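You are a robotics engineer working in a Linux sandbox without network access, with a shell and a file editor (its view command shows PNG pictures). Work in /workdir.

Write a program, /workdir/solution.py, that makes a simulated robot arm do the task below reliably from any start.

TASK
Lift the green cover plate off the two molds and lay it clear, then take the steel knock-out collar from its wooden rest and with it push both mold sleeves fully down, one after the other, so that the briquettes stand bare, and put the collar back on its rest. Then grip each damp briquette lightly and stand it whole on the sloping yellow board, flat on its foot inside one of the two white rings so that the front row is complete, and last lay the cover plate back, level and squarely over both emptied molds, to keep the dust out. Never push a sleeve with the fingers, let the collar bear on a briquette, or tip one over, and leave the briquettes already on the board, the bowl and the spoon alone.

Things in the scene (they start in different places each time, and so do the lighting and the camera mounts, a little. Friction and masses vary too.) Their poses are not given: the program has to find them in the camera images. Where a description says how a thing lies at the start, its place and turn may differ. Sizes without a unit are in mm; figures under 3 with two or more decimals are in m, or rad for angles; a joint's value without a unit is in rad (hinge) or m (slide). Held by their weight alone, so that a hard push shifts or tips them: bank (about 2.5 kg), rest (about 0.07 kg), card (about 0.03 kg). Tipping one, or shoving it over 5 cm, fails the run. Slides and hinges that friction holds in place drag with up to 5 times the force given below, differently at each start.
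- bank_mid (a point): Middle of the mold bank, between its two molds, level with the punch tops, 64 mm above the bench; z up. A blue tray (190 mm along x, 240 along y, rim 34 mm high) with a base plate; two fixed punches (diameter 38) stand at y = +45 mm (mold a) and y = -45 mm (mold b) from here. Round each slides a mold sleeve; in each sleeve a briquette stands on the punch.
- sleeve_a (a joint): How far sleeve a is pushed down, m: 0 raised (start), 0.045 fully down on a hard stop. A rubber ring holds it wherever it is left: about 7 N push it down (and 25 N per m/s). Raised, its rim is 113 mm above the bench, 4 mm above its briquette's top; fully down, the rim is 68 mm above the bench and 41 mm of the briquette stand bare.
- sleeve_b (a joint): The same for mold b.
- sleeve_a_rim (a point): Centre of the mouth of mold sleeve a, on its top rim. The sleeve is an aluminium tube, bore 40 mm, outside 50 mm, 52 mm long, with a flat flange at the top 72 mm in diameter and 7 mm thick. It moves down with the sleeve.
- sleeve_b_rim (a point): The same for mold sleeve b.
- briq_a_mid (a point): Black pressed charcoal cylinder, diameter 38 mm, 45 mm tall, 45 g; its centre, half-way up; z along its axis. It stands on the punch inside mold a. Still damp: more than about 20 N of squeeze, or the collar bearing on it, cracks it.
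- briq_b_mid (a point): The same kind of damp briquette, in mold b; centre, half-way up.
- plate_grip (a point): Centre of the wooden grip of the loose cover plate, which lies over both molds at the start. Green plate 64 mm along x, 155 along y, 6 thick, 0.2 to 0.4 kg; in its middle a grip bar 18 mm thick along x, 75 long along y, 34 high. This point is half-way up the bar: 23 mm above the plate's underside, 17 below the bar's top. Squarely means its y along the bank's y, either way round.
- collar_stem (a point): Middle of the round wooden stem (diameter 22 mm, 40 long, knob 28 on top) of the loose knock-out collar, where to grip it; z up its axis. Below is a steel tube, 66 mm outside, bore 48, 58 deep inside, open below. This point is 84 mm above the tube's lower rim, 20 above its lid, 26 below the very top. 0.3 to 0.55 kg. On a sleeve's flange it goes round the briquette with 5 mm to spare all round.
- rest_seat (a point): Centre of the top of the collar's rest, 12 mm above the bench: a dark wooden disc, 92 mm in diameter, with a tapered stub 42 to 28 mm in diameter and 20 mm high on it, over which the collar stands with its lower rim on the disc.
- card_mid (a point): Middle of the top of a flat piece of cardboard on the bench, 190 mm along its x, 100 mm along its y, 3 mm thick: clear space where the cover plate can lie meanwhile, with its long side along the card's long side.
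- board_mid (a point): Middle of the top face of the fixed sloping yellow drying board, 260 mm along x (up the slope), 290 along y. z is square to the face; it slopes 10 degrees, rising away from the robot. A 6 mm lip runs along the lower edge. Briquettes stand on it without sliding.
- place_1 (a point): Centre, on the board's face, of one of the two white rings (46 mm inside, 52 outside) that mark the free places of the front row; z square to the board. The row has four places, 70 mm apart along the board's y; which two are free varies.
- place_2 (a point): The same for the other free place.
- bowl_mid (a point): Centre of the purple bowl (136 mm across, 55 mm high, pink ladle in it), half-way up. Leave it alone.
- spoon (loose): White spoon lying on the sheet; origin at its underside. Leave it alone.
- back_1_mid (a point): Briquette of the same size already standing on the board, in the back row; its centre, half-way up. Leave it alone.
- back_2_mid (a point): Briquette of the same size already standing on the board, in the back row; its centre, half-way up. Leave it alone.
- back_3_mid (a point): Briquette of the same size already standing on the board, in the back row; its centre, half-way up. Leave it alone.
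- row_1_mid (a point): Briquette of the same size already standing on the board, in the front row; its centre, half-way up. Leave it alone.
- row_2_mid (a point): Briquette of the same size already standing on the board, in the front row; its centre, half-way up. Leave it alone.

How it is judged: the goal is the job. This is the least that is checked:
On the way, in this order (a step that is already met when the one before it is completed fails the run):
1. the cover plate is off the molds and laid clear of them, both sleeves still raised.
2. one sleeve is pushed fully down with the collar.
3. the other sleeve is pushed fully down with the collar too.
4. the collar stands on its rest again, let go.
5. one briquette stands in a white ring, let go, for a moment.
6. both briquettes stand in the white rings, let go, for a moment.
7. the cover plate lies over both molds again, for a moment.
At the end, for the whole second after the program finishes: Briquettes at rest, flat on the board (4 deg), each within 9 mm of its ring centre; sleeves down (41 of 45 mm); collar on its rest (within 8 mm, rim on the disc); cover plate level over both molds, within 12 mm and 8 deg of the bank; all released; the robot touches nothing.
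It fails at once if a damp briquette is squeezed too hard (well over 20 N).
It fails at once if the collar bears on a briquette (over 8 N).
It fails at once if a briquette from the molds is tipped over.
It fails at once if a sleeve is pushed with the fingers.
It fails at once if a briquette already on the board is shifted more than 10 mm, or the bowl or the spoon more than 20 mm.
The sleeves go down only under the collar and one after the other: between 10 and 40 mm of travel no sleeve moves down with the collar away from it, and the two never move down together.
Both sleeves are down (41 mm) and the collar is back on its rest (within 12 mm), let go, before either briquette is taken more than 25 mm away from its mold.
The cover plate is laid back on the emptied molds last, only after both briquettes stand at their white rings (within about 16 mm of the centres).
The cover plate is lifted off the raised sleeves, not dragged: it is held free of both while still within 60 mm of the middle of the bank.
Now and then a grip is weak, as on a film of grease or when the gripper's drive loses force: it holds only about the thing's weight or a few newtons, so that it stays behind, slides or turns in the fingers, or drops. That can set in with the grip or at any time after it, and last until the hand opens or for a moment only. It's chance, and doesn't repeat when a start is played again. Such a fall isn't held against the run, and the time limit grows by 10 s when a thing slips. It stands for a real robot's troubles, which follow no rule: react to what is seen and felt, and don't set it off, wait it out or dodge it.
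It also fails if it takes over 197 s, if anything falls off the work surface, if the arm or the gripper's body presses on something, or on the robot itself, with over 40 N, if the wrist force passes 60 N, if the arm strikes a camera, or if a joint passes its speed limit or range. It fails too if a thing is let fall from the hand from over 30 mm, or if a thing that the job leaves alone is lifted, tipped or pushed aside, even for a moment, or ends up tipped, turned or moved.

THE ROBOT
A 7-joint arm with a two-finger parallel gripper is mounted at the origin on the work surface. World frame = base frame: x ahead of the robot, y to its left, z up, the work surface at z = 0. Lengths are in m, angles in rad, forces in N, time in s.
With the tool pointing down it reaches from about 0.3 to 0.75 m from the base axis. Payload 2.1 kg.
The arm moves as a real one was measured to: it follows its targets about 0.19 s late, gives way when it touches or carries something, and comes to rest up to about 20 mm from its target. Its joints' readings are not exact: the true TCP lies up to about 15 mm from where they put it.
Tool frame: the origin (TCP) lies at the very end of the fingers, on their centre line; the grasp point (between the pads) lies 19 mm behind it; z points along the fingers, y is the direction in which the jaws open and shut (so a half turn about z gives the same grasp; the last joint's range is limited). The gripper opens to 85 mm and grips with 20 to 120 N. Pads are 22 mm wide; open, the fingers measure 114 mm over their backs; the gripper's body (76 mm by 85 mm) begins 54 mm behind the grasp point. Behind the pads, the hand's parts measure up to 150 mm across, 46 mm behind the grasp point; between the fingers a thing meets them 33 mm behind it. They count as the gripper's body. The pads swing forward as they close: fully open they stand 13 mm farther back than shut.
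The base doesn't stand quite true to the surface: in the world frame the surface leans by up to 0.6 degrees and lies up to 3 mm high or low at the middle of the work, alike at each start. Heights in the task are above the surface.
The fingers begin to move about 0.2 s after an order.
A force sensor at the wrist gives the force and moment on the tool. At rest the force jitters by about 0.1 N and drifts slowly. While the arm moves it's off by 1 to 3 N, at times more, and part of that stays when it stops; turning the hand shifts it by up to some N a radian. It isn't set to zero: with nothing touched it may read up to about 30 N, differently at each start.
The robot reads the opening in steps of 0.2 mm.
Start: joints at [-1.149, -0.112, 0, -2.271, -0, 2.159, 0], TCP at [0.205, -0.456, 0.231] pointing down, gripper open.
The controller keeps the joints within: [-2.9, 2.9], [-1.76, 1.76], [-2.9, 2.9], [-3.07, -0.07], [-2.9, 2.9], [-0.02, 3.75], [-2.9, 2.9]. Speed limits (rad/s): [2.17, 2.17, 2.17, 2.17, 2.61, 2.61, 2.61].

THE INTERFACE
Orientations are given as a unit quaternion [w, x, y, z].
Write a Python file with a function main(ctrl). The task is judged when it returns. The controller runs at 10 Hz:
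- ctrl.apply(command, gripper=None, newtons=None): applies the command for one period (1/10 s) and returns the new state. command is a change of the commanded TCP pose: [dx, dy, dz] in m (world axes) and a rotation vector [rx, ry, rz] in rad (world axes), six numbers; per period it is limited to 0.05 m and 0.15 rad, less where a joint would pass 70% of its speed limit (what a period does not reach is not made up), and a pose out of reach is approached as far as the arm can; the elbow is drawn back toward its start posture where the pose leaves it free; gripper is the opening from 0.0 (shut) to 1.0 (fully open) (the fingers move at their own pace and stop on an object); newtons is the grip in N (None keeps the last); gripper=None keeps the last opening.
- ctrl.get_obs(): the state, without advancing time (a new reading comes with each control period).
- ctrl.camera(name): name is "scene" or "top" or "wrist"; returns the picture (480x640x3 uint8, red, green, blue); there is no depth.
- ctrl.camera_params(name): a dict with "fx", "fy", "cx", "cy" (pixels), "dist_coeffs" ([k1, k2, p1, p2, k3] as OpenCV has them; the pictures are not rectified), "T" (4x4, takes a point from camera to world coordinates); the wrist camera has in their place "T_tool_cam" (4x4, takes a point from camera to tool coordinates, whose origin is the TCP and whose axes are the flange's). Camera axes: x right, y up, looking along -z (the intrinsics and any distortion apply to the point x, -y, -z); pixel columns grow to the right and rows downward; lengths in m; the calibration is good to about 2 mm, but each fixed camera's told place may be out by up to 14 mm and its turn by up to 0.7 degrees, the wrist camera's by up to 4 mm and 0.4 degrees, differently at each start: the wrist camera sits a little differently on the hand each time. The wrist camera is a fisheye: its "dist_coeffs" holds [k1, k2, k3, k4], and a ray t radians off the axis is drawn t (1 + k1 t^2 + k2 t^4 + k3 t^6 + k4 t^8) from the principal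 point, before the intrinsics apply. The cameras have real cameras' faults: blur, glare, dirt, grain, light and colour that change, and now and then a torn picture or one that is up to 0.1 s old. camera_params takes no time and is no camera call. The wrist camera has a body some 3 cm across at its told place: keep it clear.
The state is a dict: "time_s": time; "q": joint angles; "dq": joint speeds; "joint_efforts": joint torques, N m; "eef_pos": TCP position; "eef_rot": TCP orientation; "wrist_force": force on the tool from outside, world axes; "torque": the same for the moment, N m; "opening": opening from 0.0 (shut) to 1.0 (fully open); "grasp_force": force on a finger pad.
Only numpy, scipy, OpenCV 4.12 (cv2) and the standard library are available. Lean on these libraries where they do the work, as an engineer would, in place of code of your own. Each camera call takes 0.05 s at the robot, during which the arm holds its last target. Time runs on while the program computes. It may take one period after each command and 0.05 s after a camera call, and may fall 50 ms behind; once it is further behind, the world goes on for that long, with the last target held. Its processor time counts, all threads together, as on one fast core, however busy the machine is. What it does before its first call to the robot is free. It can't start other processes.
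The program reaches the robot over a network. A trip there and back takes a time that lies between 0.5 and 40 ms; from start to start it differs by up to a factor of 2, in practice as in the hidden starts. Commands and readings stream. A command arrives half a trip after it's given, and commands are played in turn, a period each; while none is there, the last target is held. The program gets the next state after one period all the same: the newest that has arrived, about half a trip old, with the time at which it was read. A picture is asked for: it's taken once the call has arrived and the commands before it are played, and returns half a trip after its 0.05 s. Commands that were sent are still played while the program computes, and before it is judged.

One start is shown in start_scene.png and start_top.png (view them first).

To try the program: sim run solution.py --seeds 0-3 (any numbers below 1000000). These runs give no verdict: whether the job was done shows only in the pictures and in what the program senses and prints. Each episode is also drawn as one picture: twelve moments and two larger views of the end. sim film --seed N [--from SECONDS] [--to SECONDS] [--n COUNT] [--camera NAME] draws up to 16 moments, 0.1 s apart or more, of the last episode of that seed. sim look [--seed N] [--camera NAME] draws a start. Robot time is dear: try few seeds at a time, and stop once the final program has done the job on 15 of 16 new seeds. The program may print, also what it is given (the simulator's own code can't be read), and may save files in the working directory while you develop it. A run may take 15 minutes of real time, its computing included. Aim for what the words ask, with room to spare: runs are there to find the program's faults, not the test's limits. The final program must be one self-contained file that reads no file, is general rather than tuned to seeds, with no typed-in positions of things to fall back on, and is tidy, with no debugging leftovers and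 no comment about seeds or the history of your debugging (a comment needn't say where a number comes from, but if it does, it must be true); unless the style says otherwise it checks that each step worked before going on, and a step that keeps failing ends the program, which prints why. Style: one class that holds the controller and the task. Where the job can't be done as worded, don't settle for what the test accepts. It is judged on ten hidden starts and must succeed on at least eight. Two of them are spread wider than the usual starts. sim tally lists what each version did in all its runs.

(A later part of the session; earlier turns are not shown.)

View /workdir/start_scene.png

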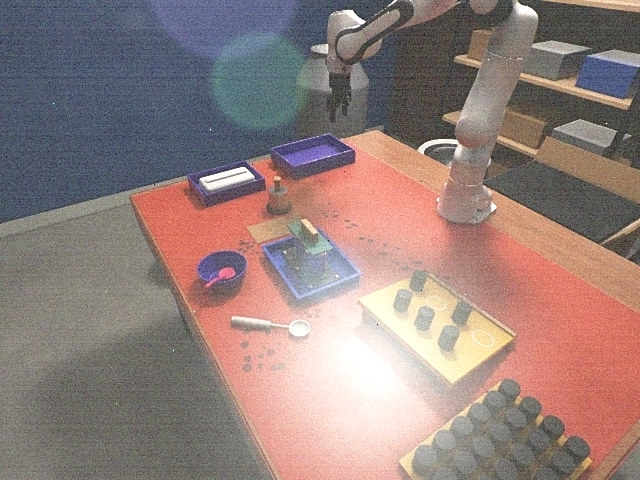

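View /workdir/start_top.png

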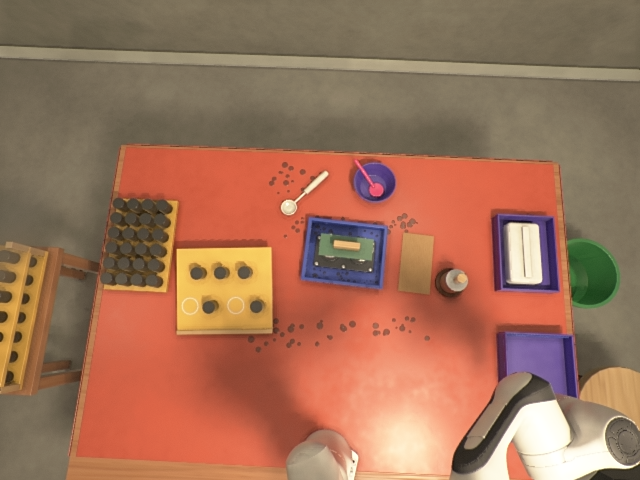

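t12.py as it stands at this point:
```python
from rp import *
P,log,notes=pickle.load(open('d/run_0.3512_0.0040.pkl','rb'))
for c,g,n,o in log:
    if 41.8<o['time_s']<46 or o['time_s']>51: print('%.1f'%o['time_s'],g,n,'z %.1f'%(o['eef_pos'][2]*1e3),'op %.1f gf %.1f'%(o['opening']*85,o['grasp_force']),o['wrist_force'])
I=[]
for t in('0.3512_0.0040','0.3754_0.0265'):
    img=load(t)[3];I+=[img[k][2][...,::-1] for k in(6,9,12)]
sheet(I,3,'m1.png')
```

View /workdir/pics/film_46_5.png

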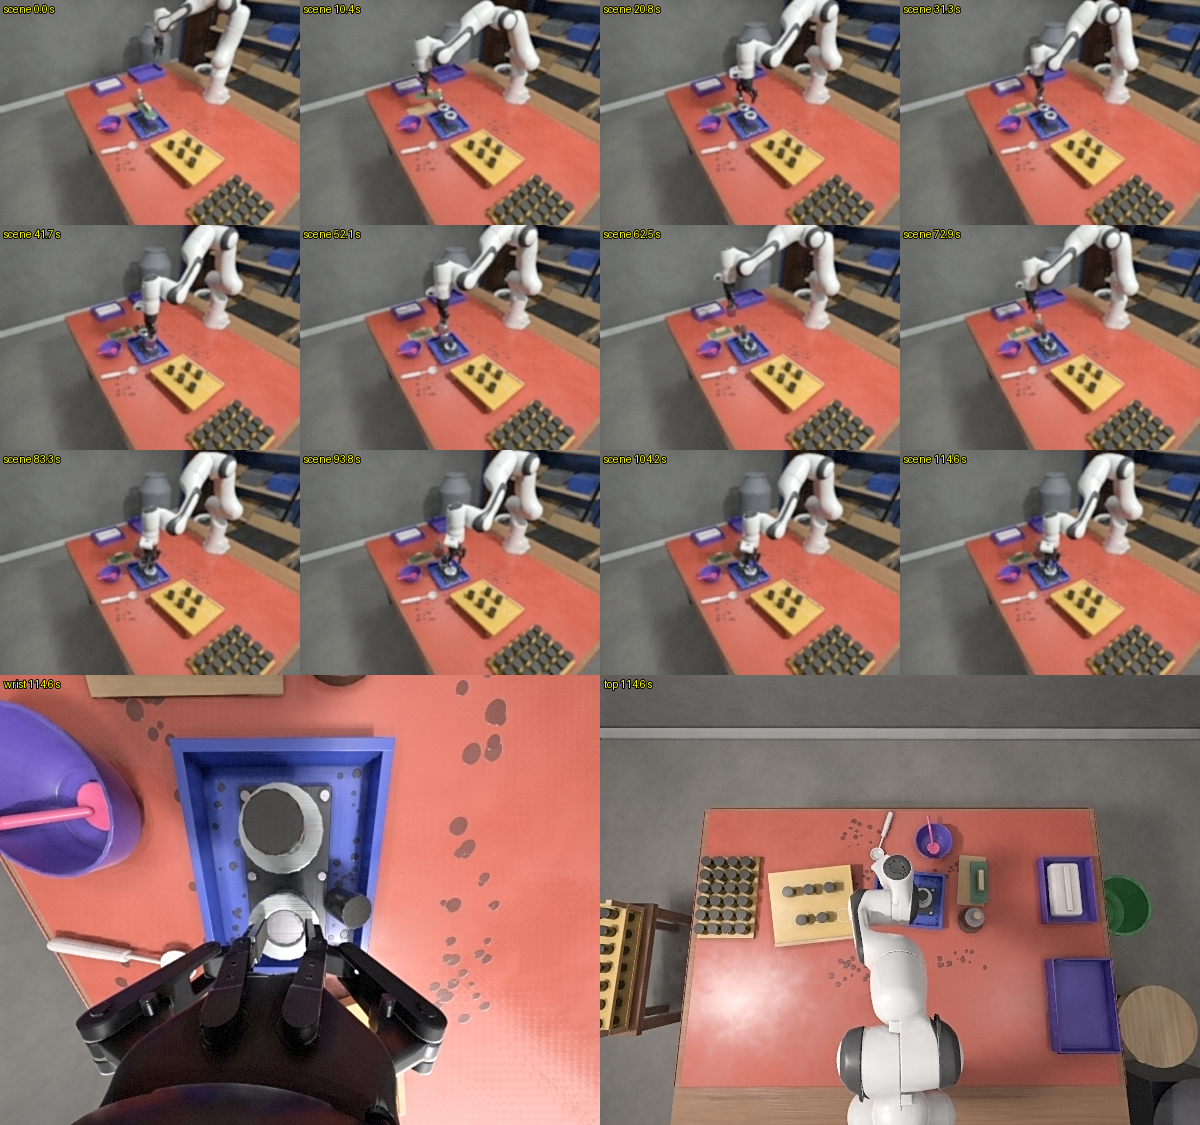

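```bash
cd /workdir && ls /tmp/bash_jobs.$UID -t | head -3; grep -l "INJECT" -r /tmp/bash_jobs.$UID/*/stdout | xargs ls -t | head -2 | while read f; do echo $f; grep -v "hard\|lower" $f | cut -c1-170 | grep -A45 "INJECT" | head -190; done
```

View /workdir/pics/film_46_12.png

View /workdir/pics/film_46_14.png

```text
51fcbc7b9ed5
o2.txt
      83.1 s  INJECT briquette
      84.8 s  stand briquette a on the board: the briquette slipped from the fingers
       fit  90.4 briquette:2 [596.7  11.5  53.3  -0.2  -0.7  -7. ] d [ -1.4   2.4 -12.   -0.   -0.   -0. ] sup 0.78 
       fit  90.4 briquette:2 [572.9 -35.5   6.2  -0.2  -0.7  -7.1] d [31.3 15.7 -2.7  0.   0.1 -0. ] sup 0.39 
       fit  90.4 briquette:2 [548.7  -2.2   8.1  -0.2  -0.7  -7.1] d [  7.  -11.   -0.6   0.    0.   -0. ] sup 0.28 
       fit  90.5 briquette:2 [536.7  67.2   9.3  -0.2  -0.7  -7.1] d [-4.9 -1.6  0.9  0.  -0.  -0. ] sup 0.36 
       fit  90.5 briquette:2 [585.6 -66.7  62.9  -0.2  -0.7  -7.1] d [-15.4 -15.7  -6.7   0.    0.    0. ] sup 0.41 
       fit  90.5 briquette:2 [596.5  11.6  55.5  -0.2  -0.7  -7.1] d [ -4.4   2.6 -13.8  -0.   -0.   -0. ] sup 0.77 
       fit  90.5 briquette:2 [620.9  57.3   8.8  -0.2  -0.7  -7.1] d [ 19.2 -11.4  -0.3   0.    0.   -0. ] sup 0.40 
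       fit  90.6 briquette:2 [627.9 -32.7   6.5  -0.2  -0.7  -7.1] d [-33.7  18.5  -3.7  -0.   -0.   -0. ] sup 0.28 
       fit  90.6 briquette:2 [652.1  22.    7.9  -0.2  -0.7  -7.1] d [-9.5 13.2 -2.1 -0.   0.   0. ] sup 0.37 
       fit  90.6 briquette:2 [623.3  57.6   9.5  -0.2  -0.7  -7.1] d [-38.4 -11.2  -0.3  -0.   -0.1   0. ] sup 0.39 
       fit  94.0 inspect:2 [595.2   6.1  52.3  -0.2  -0.7  -7. ] d [-1.5 -5.4 -1.  -0.  -0.   0. ] sup 0.96 
      98.6 s  stand briquette a on the board: the fingers did not close on the briquette
       fit 101.0 inspect:2 [594.8   4.7  63.6  -0.2  -0.7  -7. ] d [-3.3 -4.5 -1.7 -0.   0.   0. ] sup 0.93 
     105.7 s  stand briquette a on the board: the grip on the briquette is weak
       fit 108.3 inspect:2 [594.8   4.1  63.7  -0.2  -0.7  -7. ] d [-3.3 -5.1 -1.6 -0.  -0.   0. ] sup 0.86 
     113.3 s  stand briquette a on the board: the grip on the briquette is weak
    Stopped: 'stand briquette a on the board' failed 4 times
    TAG 0.3512_0.0040
seed 7: ran (133.34 s, 3.57 s of it while the program computed)
  peaks (forces smoothed over 0.04 s; joint_speed as a share of its limit): {'wrist_N': 33.52, 'joint_speed': 0.67}
  printed:
       fit   1.7 survey:1 [464.7 -81.8   0.    0.    0.   -6.8] d [-1.3  2.2  0.   0.   0.  37.9] sup 0.98 
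       fit   1.7 survey:2 [464.8 -82.8 113.    0.    0.   -6.3] d [ 4.8 -4.8  0.   0.   0.  46.8] sup 0.74 
       fit   1.7 survey:1 [ 595.1 -331.3    0.     0.     0.   -12.7] d [ -2.9   4.7   0.    0.    0.  -64. ] sup 0.93 
       fit   1.7 survey:1 [603.5 308.4  50.    0.  -10.    7.2] d [ -6.5  -3.6   0.    0.    0.  -32.2] sup 0.99 
       0.0 s  survey: done
       fit   4.6 inspect:2 [467.5 -88.8 116.4  -0.7   0.3  -8. ] d [  2.7  -5.9   3.4 -11.    7.  -29.5] sup 0.93 
      15.4 s  lay the cover plate aside: done
       fit  22.3 calibrate:7 [469.6 -87.    3.3  -0.2  -0.4  -8.1] d [  2.1   0.7  -0.1  -4.2  -5.9 -22.9] sup 0.98 [-1.  -1.4 -0.  -1.  -2.9 -0.2]
      22.1 s  measure the molds: done
       fit  25.4 inspect:4 [ 544.1 -427.    13.2   -0.2   -0.3   -8.1] d [ -2.6 -13.1  -2.2  -0.3   0.6  -0. ] sup 0.89 
       fit  37.9 aim_collar:7 [469.5 -86.5   3.3  -0.2  -0.5  -8.1] d [-0.   0.6 -0.1  0.  -2.2  1.2] sup 0.99 
       fit  37.9 aim_collar:1 [477.1 -41.8 127.9  -0.1  -0.5  -8.1] d [ 1.2 -0.   0.   0.   0.   0. ] sup 0.43 
      49.5 s  push sleeve a: done
       fit  52.1 aim_collar:8 [469.9 -87.2   4.5  -0.2  -0.5  -7.9] d [ 0.3 -0.8  1.2 -0.1 -0.3  2.7] sup 0.83 
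       fit  52.1 aim_collar:1 [ 462.3 -130.2  127.7   -0.1   -0.4   -8.2] d [ 1.  -0.3  0.   0.   0.   0. ] sup 0.39 
      63.9 s  push sleeve b: done
       fit  67.6 return_collar:1 [ 542.  -427.4   16.3   -0.2   -0.3   -8.1] d [-2.1 -0.4  1.3  0.   0.   0. ] sup 0.34 
       fit  77.3 inspect:4 [ 547.4 -427.2   12.8   -0.2   -0.5   -7.9] d [ 2.2  0.4 -1.9 -0.4  0.2 -0. ] sup 0.99 
      77.3 s  return the collar: done
       fit  81.6 inspect:15 [615.2 305.7  50.8   0.1 -10.8   5.4] d [  9.    3.1  -2.6   2.9 -13.7 -29.9] sup 0.89 
      81.3 s  measure the board: done
       fit  84.4 inspect:9 [469.1 -85.7   3.4   0.   -0.7  -8.1] d [-0.7  1.5 -1.1  2.9 -3.7 -2.8] sup 0.97 
       fit  92.8 stand_briquette:15 [613.4 307.9  52.1   0.2 -11.    5.4] d [-1.7  2.2  1.3  1.9 -3.1 -0.7] sup 0.80 
--
      78.6 s  INJECT briquette
      79.5 s  stand briquette a on the board: the briquette slipped from the fingers
       fit  84.9 briquette:2 [479.4 -72.8  72.1  -0.4  -0.6  -9.7] d [-9.2 -7.4  3.7  0.   0.  -0. ] sup 0.42 
       fit  84.9 briquette:2 [477.8 119.6  -0.1  -0.5  -0.5  -0.7] d [ 4.4 30.6 -3.1 -0.  -0.   0. ] sup 0.20 
       fit  84.9 briquette:2 [487.1 116.7  28.1   0.9 -10.6  -0.8] d [ 12.  -32.8  -1.2   0.1   0.    0. ] sup 0.16 
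       fit  85.0 briquette:2 [479.1 233.7  28.6   0.9 -10.6  -0.8] d [ 4.2 24.3 -1.6 -0.1 -0.  -0. ] sup 0.18 
       fit  85.0 briquette:2 [564.6 110.4  26.1   0.9 -10.6  -0.8] d [ 31.4  21.1 -13.3  -0.    0.    0. ] sup 0.78 
       fit  85.0 briquette:2 [556.2 175.1  44.8   0.9 -10.6  -0.8] d [23.2 25.8  4.6 -0.1  0.1  0. ] sup 0.97 
       fit  85.0 briquette:2 [556.2 175.1  44.9   0.9 -10.6  -0.8] d [ 23.3 -34.1   4.    0.1   0.1  -0. ] sup 0.97 
       fit  85.0 briquette:2 [562.7 111.5  34.8   0.9 -10.6  -0.8] d [-28.4  22.3 -15.5  -0.   -0.1   0. ] sup 0.67 
       fit  85.1 briquette:2 [555.7 174.9  48.6   0.9 -10.6  -0.8] d [-35.3  25.8  -2.5  -0.1  -0.1   0. ] sup 0.97 
       fit  85.1 briquette:2 [555.6 174.9  48.8   0.9 -10.6  -0.8] d [-35.2 -34.2  -3.    0.1  -0.1  -0. ] sup 0.97 
       fit  88.3 inspect:2 [562.2 104.2  26.1   0.9 -10.6  -0.8] d [-2.4 -6.2  0.   0.   0.  -0. ] sup 0.99 
      94.3 s  stand briquette a on the board: the grip on the briquette is weak
       fit  97.4 inspect:2 [485.4 -67.9  67.   -0.4  -0.6  -9.7] d [-3.2 -2.6 -1.4 -0.1  0.   0. ] sup 0.86 
     102.5 s  stand briquette a on the board: the grip on the briquette is weak
       fit 104.8 inspect:2 [485.2 -69.7  67.   -0.4  -0.6  -9.7] d [-3.4 -4.3 -1.4 -0.1  0.   0. ] sup 0.93 
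     109.7 s  stand briquette a on the board: the grip on the briquette is weak
    Stopped: 'stand briquette a on the board' failed 4 times
    TAG 0.3514_0.0191
seed 14: ran (133.57 s, 3.37 s of it while the program computed)
  peaks (forces smoothed over 0.04 s; joint_speed as a share of its limit): {'wrist_N': 10.53, 'joint_speed': 0.66}
  printed:
       fit   1.7 survey:1 [ 643.4 -147.1    0.     0.     0.     9.6] d [ 3.4 -3.1  0.   0.   0.  10.8] sup 0.99 
       fit   1.7 survey:2 [ 643.1 -147.1  113.     0.     0.     9.1] d [ 3.1 -3.1  0.   0.   0.   2.6] sup 0.74 
       fit   1.7 survey:1 [ 506.  -362.2    0.     0.     0.   -18.6] d [ -2.    3.8   0.    0.    0.  -11.3] sup 0.96 
       fit   1.7 survey:1 [586.7 199.9  50.    0.  -10.    6.4] d [ -5.3  -4.1   0.    0.    0.  -45.7] sup 0.99 
       0.0 s  survey: done
       fit   5.1 inspect:2 [ 643.3 -172.4  116.5   -0.1    0.     7.3] d [  0.2 -25.3   3.5  -1.6   0.2 -32.6] sup 0.89 
      15.5 s  lay the cover plate aside: done
       fit  22.3 calibrate:7 [ 643.7 -170.4    3.7   -0.6   -0.     7.6] d [  0.1   2.    0.2  -9.5  -1.6 -35. ] sup 0.98 [-2.4  1.3  0.   2.8  0.9  0.2]
      22.0 s  measure the molds: done
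       fit  24.9 inspect:4 [ 347.5 -302.4   11.6   -0.6   -0.1    7.6] d [ 1.3 -1.1 -3.9 -0.2 -1.2 -0. ] sup 0.90 
       fit  35.0 aim_collar:7 [ 643.  -170.4    4.5   -0.6   -0.1    7.5] d [-0.6 -0.1  0.8 -0.2 -1.  -2.2] sup 0.93 
       fit  35.0 aim_collar:1 [ 637.7 -124.9  128.3   -0.7    0.1    7.4] d [ 0.6 -0.1  0.   0.   0.   0. ] sup 0.75 
      44.0 s  push sleeve a: done
       fit  47.0 aim_collar:8 [ 644.1 -170.9    4.5   -0.6   -0.1    7.4] d [ 1.1 -0.4  0.  -0.5 -1.2 -2.4] sup 0.83 
       fit  47.0 aim_collar:1 [ 649.  -212.7  129.9   -0.6    0.     7.7] d [ 0.6 -0.1  0.   0.   0.   0. ] sup 0.71 
      56.7 s  push sleeve b: done
       fit  59.5 return_collar:1 [ 345.7 -300.1   15.1   -0.6   -0.1    7.6] d [-1.8  2.4  0.8  0.   0.   0. ] sup 0.70 
       fit  67.8 inspect:4 [ 346.7 -299.7   11.5   -0.6   -0.2    7.4] d [-0.1  1.6 -3.6 -0.3 -0.8  0. ] sup 0.95 
      67.6 s  return the collar: done
       fit  71.2 inspect:15 [596.8 180.7  51.   -0.1 -10.7   4.5] d [  9.9   6.1  -2.5  -1.3 -12.2 -34.1] sup 0.91 
      71.0 s  measure the board: done
       fit  73.2 inspect:9 [ 643.5 -169.     5.2   -0.8   -0.5    7.8] d [-0.7  1.9  0.7 -2.4 -7.7  8.2] sup 0.85 
       fit  81.6 stand_briquette:15 [594.5 183.3  50.8  -0.2 -10.9   4.3] d [-2.3  2.6 -0.2 -0.3 -3.  -2.9] sup 0.86 
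--
      97.6 s  INJECT briquette
      98.5 s  stand briquette b on the board: the briquette slipped from the fingers
       fit 104.1 briquette:2 [ 648.8 -213.4   69.2   -0.6   -0.4    7.5] d [0. 0. 0. 0. 0. 0.] sup 0.00 
       fit 104.1 briquette:2 [536.6 102.4  30.9  -0.2 -10.9   4.6] d [21.6 10.3 -3.6 -0.   0.  -0. ] sup 0.41 
       fit 104.1 briquette:2 [532.8 166.2  31.2  -0.2 -10.9   4.6] d [17.9 14.1 -4.  -0.   0.  -0. ] sup 0.37 
       fit 104.1 briquette:2 [533.2 177.1  34.7  -0.2 -10.9   4.6] d [ 18.5 -35.   -1.1   0.    0.   -0. ] sup 0.22 
       fit 104.1 briquette:2 [561.5  73.5  43.9  -0.2 -10.9   4.6] d [-11.4 -18.4  -1.8  -0.    0.    0. ] sup 0.84 
       fit 104.2 briquette:2 [556.3 143.1  47.9  -0.2 -10.9   4.6] d [-16.4  -8.8   1.7   0.   -0.    0. ] sup 0.93 
       fit 104.2 briquette:2 [559.2 208.1  28.1  -0.2 -10.9   4.6] d [-13.3  -3.8 -18.8   0.   -0.1   0. ] sup 0.81 
       fit 104.2 briquette:2 [656.  115.7  60.6  -0.2 -10.9   4.6] d [25.3 23.9  3.9 -0.1  0.  -0. ] sup 0.84 
       fit 104.2 briquette:2 [650.1 184.6  62.6  -0.2 -10.9   4.6] d [19.5 32.8  5.3 -0.   0.1  0. ] sup 0.89 
       fit 104.2 briquette:2 [650.1 184.7  62.6  -0.2 -10.9   4.6] d [ 19.7 -27.1   4.6   0.1   0.1   0. ] sup 0.89 
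       fit 108.2 inspect:2 [551.1 209.   27.6  -0.2 -10.9   4.6] d [-8.2  0.9 -0.5 -0.  -0.   0. ] sup 0.99 
     114.4 s  stand briquette b on the board: the grip on the briquette is weak
       fit 118.7 inspect:2 [ 648.1 -220.1   68.1   -0.6   -0.4    7.5] d [-0.8 -6.7 -1.1 -0.  -0.  -0. ] sup 0.89 
     123.9 s  stand briquette b on the board: the grip on the briquette is weak
       fit 126.3 inspect:2 [ 646.8 -220.    68.    -0.6   -0.4    7.5] d [-2.1 -6.5 -1.2 -0.  -0.  -0. ] sup 0.89 
     132.3 s  stand briquette b on the board: the grip on the briquette is weak
    Stopped: 'stand briquette b on the board' failed 4 times
    TAG 0.3754_0.0265
seed 5 drawn, picture: /workdir/pics/film_46_5.png
seed 7 drawn, picture: /workdir/pics/film_46_7.png
seed 12 drawn, picture: /workdir/pics/film_46_12.png
seed 14 drawn, picture: /workdir/pics/film_46_14.png
4 run
pics
grep: pics: Is a directory
```

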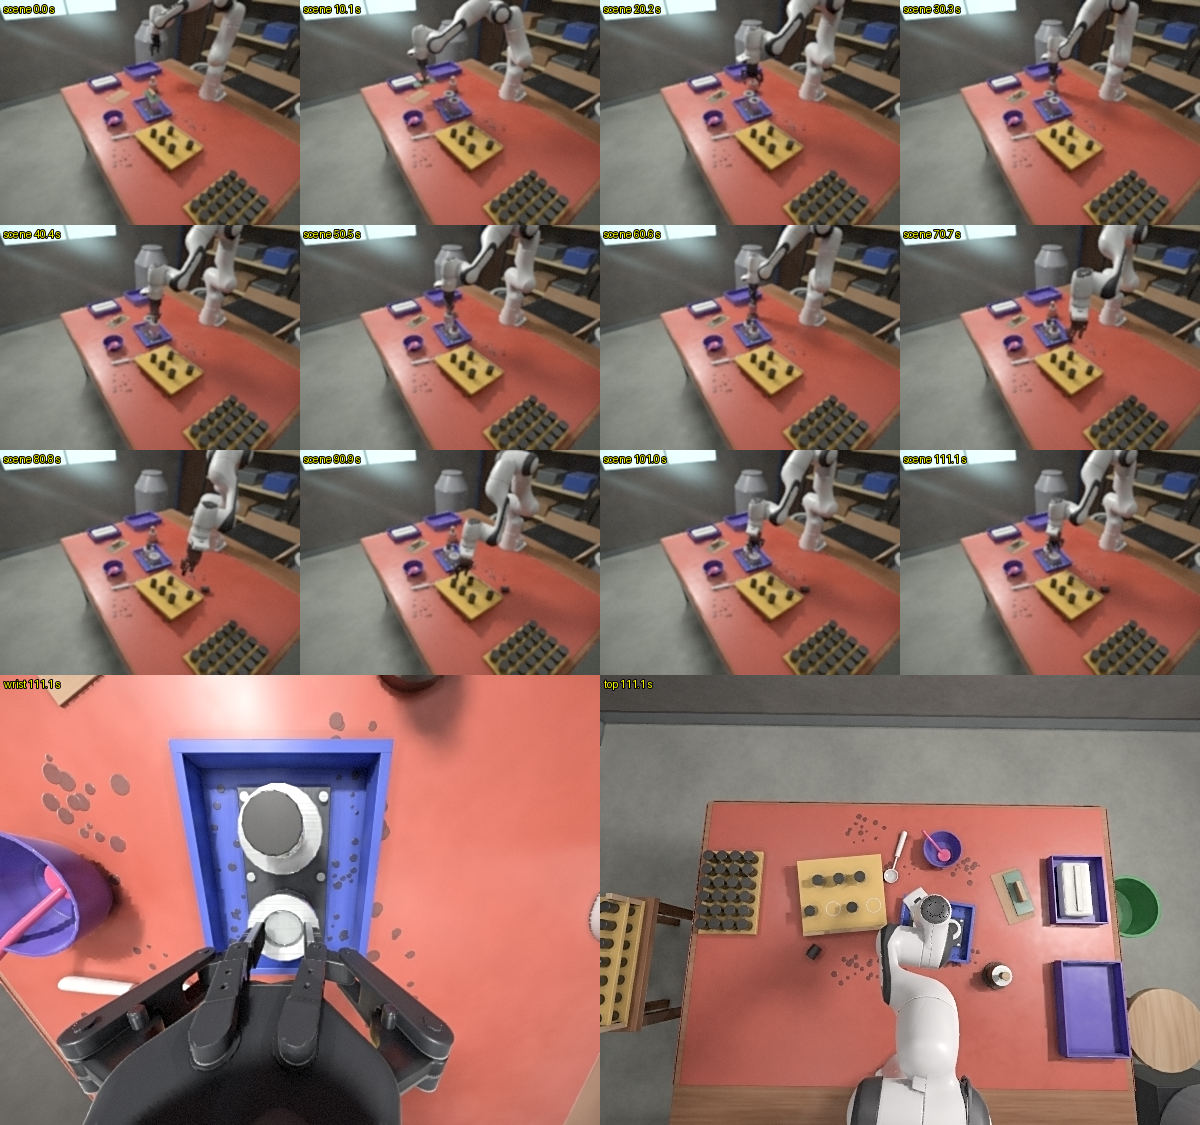

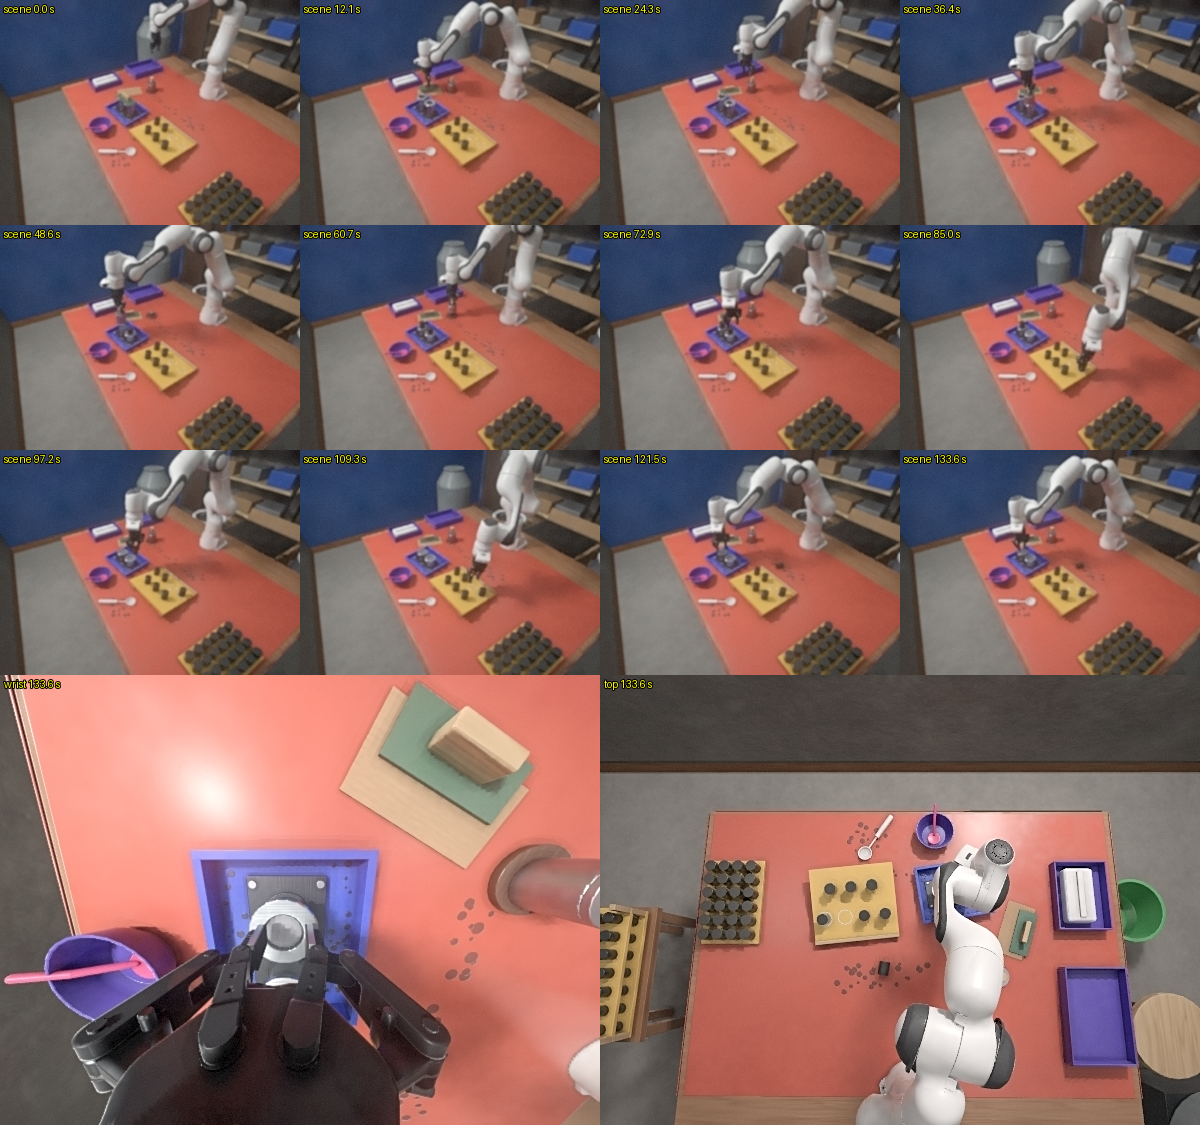

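```bash
cd /workdir && cat rp.py rec.py dev_tail.py t11.py; ls d | grep run_
```

```text
import importlib,sys,glob,os
from solution import *
import solution as S, pickle
from t6 import show,sheet
np.set_printoptions(precision=1,suppress=True,linewidth=200)
def load(tag):
    P,log,notes=pickle.load(open(f'd/run_{tag}.pkl','rb'));n=pickle.load(open(f'd/n_{tag}.pkl','rb'))
    img=sum((pickle.load(open(f'd/img_{tag}_{k:03d}.pkl','rb')) for k in range(0,n,50)),[])
    return P,log,notes,img
def parts_of(ps):
    out=[]
    for p in ps:
        q=SimpleNamespace(**{k:v for k,v in p.items() if k!='cl'});c=p['cl']
        q.distance=(lambda p,c=c:(np.abs(p)-c[0]).max(axis=-1)) if len(c)==1 else (lambda p,c=c:np.linalg.norm(p-(c[1],c[2]),axis=-1)-c[0])
        out.append(q)
    return out
def views_of(n,P,img):
    return [make_view([img[i][2] for i in v['ids']],P[img[v['ids'][0]][0]],v['mount'],v['frame'],v['opening'],v['load'] and SimpleNamespace(parts=parts_of(v['load'][0]),pose=v['load'][1])) for v in n['views']]
def draw(v,parts,T,me=np.zeros(6),size=240,out=480,label=''):
    e=visible_edges(v,parts,T,me)
    if len(e.points): size=int(np.clip((e.pixels.max(0)-e.pixels.min(0)).max()+40,120,470));c=(e.pixels.min(0)+e.pixels.max(0))/2
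    else: c=np.array([320,240])
    c=np.clip(c-size/2,0,[640-size,480-size]).astype(int);K=out/size
    im=cv2.resize(v.picture[c[1]:c[1]+size,c[0]:c[0]+size].astype('u1')[...,::-1],(out,out),interpolation=2)
    if len(e.points):
      o,w=match_edges(e,3)
      for p,oo,ww in zip(e.pixels,o,w): cv2.circle(im,tuple(((p-c+.5)*K-.5).round().astype(int).tolist()),1,(0,255,0) if abs(oo)<1.5 and ww>.5 else (255,0,255),-1)
    cv2.putText(im,label,(4,16),0,.55,(0,0,0),3);cv2.putText(im,label,(4,16),0,.55,(255,255,255),1)
    return im
if __name__=='__main__':
    I=[]
    for tag in sys.argv[1].split(','):
      P,log,notes,img=load(tag)
      for n in notes:
        if 'views' in n and not n['name'].startswith('survey') and (len(sys.argv)<3 or any(k in n['name'] for k in sys.argv[2].split(','))):
            for v in views_of(n,P,img): I.append(draw(v,parts_of(n['parts']),n['r']['pose'],n['r']['mount_error'],out=400,label='%s %.0f %.2f'%(n['name'],n['t'],n['r']['support'])))
    sheet(I,5,'m1.png')


# ---------------------------------------------------------------- development recorder
import pickle as _pk, builtins as _b
class Rec:
    def __init__(s, c):
        s.c, s.log, s.img, s.notes = c, [], [], []
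        s.P = {n: c.camera_params(n) for n in ('top', 'scene', 'wrist')}
    def apply(s, cmd, gripper=None, newtons=None):
        o = s.c.apply(cmd, gripper, newtons); s.log.append((np.array(cmd), gripper, newtons, o)); return o
    def get_obs(s): return s.c.get_obs()
    def camera_params(s, n): return s.c.camera_params(n)
    def camera(s, n):
        i = s.c.camera(n); s.img.append((n, s.c.get_obs(), i)); return i
    def save(s):
        tag = '%.4f_%.4f' % tuple(s.P['top']['T'][:2, 3])
        _pk.dump((s.P, s.log, s.notes), open('d/run_%s.pkl' % tag, 'wb')); print('TAG', tag)
        for k in range(0, len(s.img), 50): _pk.dump(s.img[k:k+50], open('d/img_%s_%03d.pkl' % (tag, k), 'wb'))
        _pk.dump(len(s.img), open('d/n_%s.pkl' % tag, 'wb'))

_main0, _fit0 = main, fit
def _show(T): return np.r_[T[:3,3]*1e3,np.degrees(Rotation.from_matrix(T[:3,:3]).as_euler('xyz'))].round(1)
def main(ctrl):
    import sys, traceback
    np.set_printoptions(precision=4,suppress=True,linewidth=200)
    c = Rec(ctrl)
    mv0 = make_view
    def mv(pictures, *a, **k):
        v = mv0(pictures, *a, **k); v.ids = list(range(len(c.img)-len(pictures), len(c.img))); return v
    def ft(views, parts, guess, spread, reach=None, mount_spread=np.zeros(6)):
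        k = dict(mount_spread=mount_spread); r = _fit0(views, parts, guess, spread, reach, **k)
        f = sys._getframe(1); name = f.f_locals.get('name', f.f_code.co_name) + ':%d' % len(parts)
        def strip(ps): return [{a:b for a,b in vars(p).items() if a!='distance'} | {'cl':[x.cell_contents for x in p.distance.__closure__]} for p in ps]
        c.notes.append(dict(name=name, t=c.get_obs()['time_s'], views=[dict(ids=v.ids, frame=v.frame, mount=v.mount, opening=v.opening, load=v.load and (strip(v.load.parts), v.load.pose)) for v in views], parts=strip(parts), guess=guess, spread=spread, reach=reach, k=k, r=vars(r)))
        if VERBOSE: print('   fit %5.1f'%c.notes[-1]['t'], name, _show(r.pose), 'd', (twist_between(guess, r.pose)*1e3).round(1), 'sup %.2f'%r.support, (r.mount_error*1e3).round(1) if np.any(mount_spread) else '')
        return r
    st0 = BriquetteJob.step
    def st(self, goal, *a, **k):
        c.goals.append((len(c.log), goal, sys._getframe(1).f_code.co_name, bool(self.load))); st0(self, goal, *a, **k)
    BriquetteJob.step = st; c.goals = []; c.notes.append(dict(name='goals', g=c.goals))
    globals().update(make_view=mv, fit=ft)
    try: _main0(c)
    except Exception: traceback.print_exc(file=sys.stdout)
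    finally: c.save()
VERBOSE = True
from rp import *
for tag in sys.argv[1:]:
    P,log,notes=pickle.load(open(f'd/run_{tag}.pkl','rb'));print(tag);last=-9;out=[]
    g=notes[0]['g']
    for i,goal,fn,ld in g:
        o=log[i][3]
        if ld and abs(o['grasp_force']-last)>max(2,.15*last): out.append('%.1f:%.0fN/%.1f'%(o['time_s'],o['grasp_force'],o['opening']*85));last=o['grasp_force']
    print('  ',' '.join(out))
    print('   max pinch',max(l[3]['grasp_force'] for l in log if 35<l[3]['opening']*85<41 and l[3]['time_s']>66))
    ks=[k for k in range(1,len(g)) if g[k][2]=='push_sleeve' and g[k-1][2]!='push_sleeve']
    for k in ks:
        E=[];z0=log[g[k][0]][3]['eef_pos'][2]
        for i,goal,fn,ld in g[k:]:
            o=log[i][3]
            if o['eef_pos'][2]>z0+.001 and len(E)>30:break
            T=pose(o['eef_pos'],Rotation.from_quat(o['eef_rot'],scalar_first=True).as_rotvec())
            E.append(np.r_[(inv(g[k][1])@T@at(z=.064))[:2,3]*1e3,o['wrist_force']-log[g[k][0]-15][3]['wrist_force']])
        E=np.array(E);print('   push rim dev',E.min(0)[:2],E.max(0)[:2],'F mid',E[20,2:],'max',np.abs(E).max(0)[2:])
run_0.3260_0.0026.pkl
run_0.3394_0.0110.pkl
run_0.3431_0.0277.pkl
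run_0.3443_-0.0075.pkl
run_0.3472_0.0146.pkl
run_0.3480_-0.0048.pkl
run_0.3512_0.0040.pkl
run_0.3514_0.0191.pkl
run_0.3537_0.0039.pkl
run_0.3544_0.0053.pkl
run_0.3615_-0.0027.pkl
run_0.3671_0.0037.pkl
run_0.3714_0.0176.pkl
run_0.3754_0.0265.pkl
run_0.3761_-0.0080.pkl
```

```bash
cd /workdir && cat > t12.py <<'E'
from rp import *
for f in sorted(glob.glob('d/run_*.pkl')):
    tag=f[6:-4]
    try:P,log,notes,img=load(tag)
    except Exception as e: continue
    for n in notes:
        if 'views' in n and n['t']>60 and len(n['parts'])==2 and n['parts'][0]['colour']==DARK and n['r']['support']>.5:
            out=[]
            for v in views_of(n,P,img):
                e=visible_edges(v,briquette(),n['r']['pose'])
                if not len(e.points): continue
                a,b=(np.median(sample(v.picture,(e.pixels+k*e.normals)[None])[0].max(axis=1)) for k in (-4,4))
                out.append('%3.0f/%3.0f=%.2f'%(a,b,a/b))
            print(tag,'%.0f'%n['t'],n['name'],(n['r']['pose'][:3,3]*1e3).round(),'%.2f'%n['r']['support'],out)
E
python3 t12.py
```

```text
0.3260_0.0026 99 inspect:2 [559. 408.  44.] 0.88 ['135/246=0.55']
0.3260_0.0026 116 inspect:2 [574. 267.  44.] 0.88 ['132/242=0.54']
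0.3394_0.0110 70 move_briquette:2 [562. -30.  70.] 0.89 ['134/228=0.59']
0.3394_0.0110 84 move_briquette:2 [502. 402.  45.] 0.66 ['130/245=0.53']
0.3394_0.0110 87 move_briquette:2 [ 556. -119.   68.] 0.95 ['143/234=0.61']
0.3394_0.0110 96 move_briquette:2 [502. 212. 105.] 0.58 [' 76/115=0.66']
0.3431_0.0277 86 inspect:2 [454. 317.  43.] 0.88 ['116/232=0.50']
0.3431_0.0277 103 inspect:2 [443. 178.  41.] 0.89 ['110/234=0.47']
0.3443_-0.0075 122 briquette:2 [610. 336.  40.] 0.86 [' 84/231=0.37']
0.3443_-0.0075 138 briquette:2 [613. 194.  39.] 0.92 [' 82/240=0.34']
0.3472_0.0146 72 move_briquette:2 [448.  85.  68.] 0.65 ['112/226=0.50']
0.3472_0.0146 87 move_briquette:2 [447. 392.  41.] 0.67 ['112/241=0.46']
0.3472_0.0146 90 move_briquette:2 [458.  -4.  67.] 0.65 ['117/224=0.52']
0.3480_-0.0048 89 inspect:2 [483. 447.  43.] 0.84 ['166/252=0.66']
0.3480_-0.0048 108 inspect:2 [485. 375.  43.] 0.84 ['159/251=0.63']
0.3512_0.0040 90 briquette:2 [597.  12.  53.] 0.78 ['162/231=0.70', '161/231=0.70']
0.3512_0.0040 91 briquette:2 [597.  12.  55.] 0.77 ['161/231=0.70', '161/230=0.70']
0.3512_0.0040 94 inspect:2 [595.   6.  52.] 0.96 ['211/255=0.83']
0.3512_0.0040 101 inspect:2 [595.   5.  64.] 0.93 ['225/255=0.88']
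0.3512_0.0040 108 inspect:2 [595.   4.  64.] 0.86 ['224/255=0.88']
0.3514_0.0191 85 briquette:2 [565. 110.  26.] 0.78 ['248/248=1.00', '254/254=1.00']
0.3514_0.0191 85 briquette:2 [556. 175.  45.] 0.97 [' 95/241=0.39', ' 93/240=0.39']
0.3514_0.0191 85 briquette:2 [556. 175.  45.] 0.97 [' 95/240=0.39', ' 93/240=0.39']
0.3514_0.0191 85 briquette:2 [563. 111.  35.] 0.67 ['248/248=1.00', '254/254=1.00']
0.3514_0.0191 85 briquette:2 [556. 175.  49.] 0.97 [' 95/241=0.40', ' 95/241=0.40']
0.3514_0.0191 85 briquette:2 [556. 175.  49.] 0.97 [' 95/241=0.40', ' 95/241=0.40']
0.3514_0.0191 88 inspect:2 [562. 104.  26.] 0.99 ['251/252=1.00']
0.3514_0.0191 97 inspect:2 [485. -68.  67.] 0.86 ['221/254=0.87']
0.3514_0.0191 105 inspect:2 [485. -70.  67.] 0.93 ['215/253=0.85']
0.3544_0.0053 120 briquette:2 [574. 431.  41.] 0.96 [' 86/199=0.43']
0.3544_0.0053 138 briquette:2 [584. 290.  40.] 0.95 ['102/227=0.45']
0.3615_-0.0027 84 inspect:2 [405. 363.  40.] 0.95 ['104/246=0.42']
0.3615_-0.0027 102 inspect:2 [412. 293.  39.] 0.99 ['111/250=0.44']
0.3671_0.0037 74 move_briquette:2 [505.  -0.  66.] 0.61 ['188/252=0.75']
0.3671_0.0037 87 move_briquette:2 [550. 434.  39.] 0.84 ['110/220=0.50']
0.3671_0.0037 90 move_briquette:2 [515. -90.  68.] 0.63 ['206/248=0.83']
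0.3671_0.0037 105 move_briquette:2 [549. 224.  43.] 0.61 ['170/239=0.71']
0.3714_0.0176 120 briquette:2 [556. 263.  43.] 0.88 ['104/239=0.43']
0.3714_0.0176 136 briquette:2 [556. 191.  42.] 0.89 ['101/242=0.42']
0.3754_0.0265 88 inspect:2 [541. 284.  42.] 0.92 ['113/249=0.46']
0.3754_0.0265 104 briquette:2 [561.  74.  44.] 0.84 ['121/245=0.50', '128/244=0.52']
0.3754_0.0265 104 briquette:2 [556. 143.  48.] 0.93 ['111/247=0.45', '124/230=0.54']
0.3754_0.0265 104 briquette:2 [559. 208.  28.] 0.81 ['252/254=0.99', '253/254=1.00']
0.3754_0.0265 104 briquette:2 [656. 116.  61.] 0.84 ['153/253=0.61', '164/253=0.65']
0.3754_0.0265 104 briquette:2 [650. 185.  63.] 0.89 ['134/252=0.53', '135/252=0.53']
0.3754_0.0265 104 briquette:2 [650. 185.  63.] 0.89 ['134/252=0.53', '135/252=0.53']
0.3754_0.0265 108 inspect:2 [551. 209.  28.] 0.99 ['253/254=0.99']
0.3754_0.0265 119 inspect:2 [ 648. -220.   68.] 0.89 ['233/254=0.92']
0.3754_0.0265 126 inspect:2 [ 647. -220.   68.] 0.89 ['235/254=0.92']
0.3761_-0.0080 90 inspect:2 [489. 370.  45.] 0.91 ['117/248=0.47']
0.3761_-0.0080 108 inspect:2 [499. 229.  44.] 0.98 ['114/247=0.46']
```

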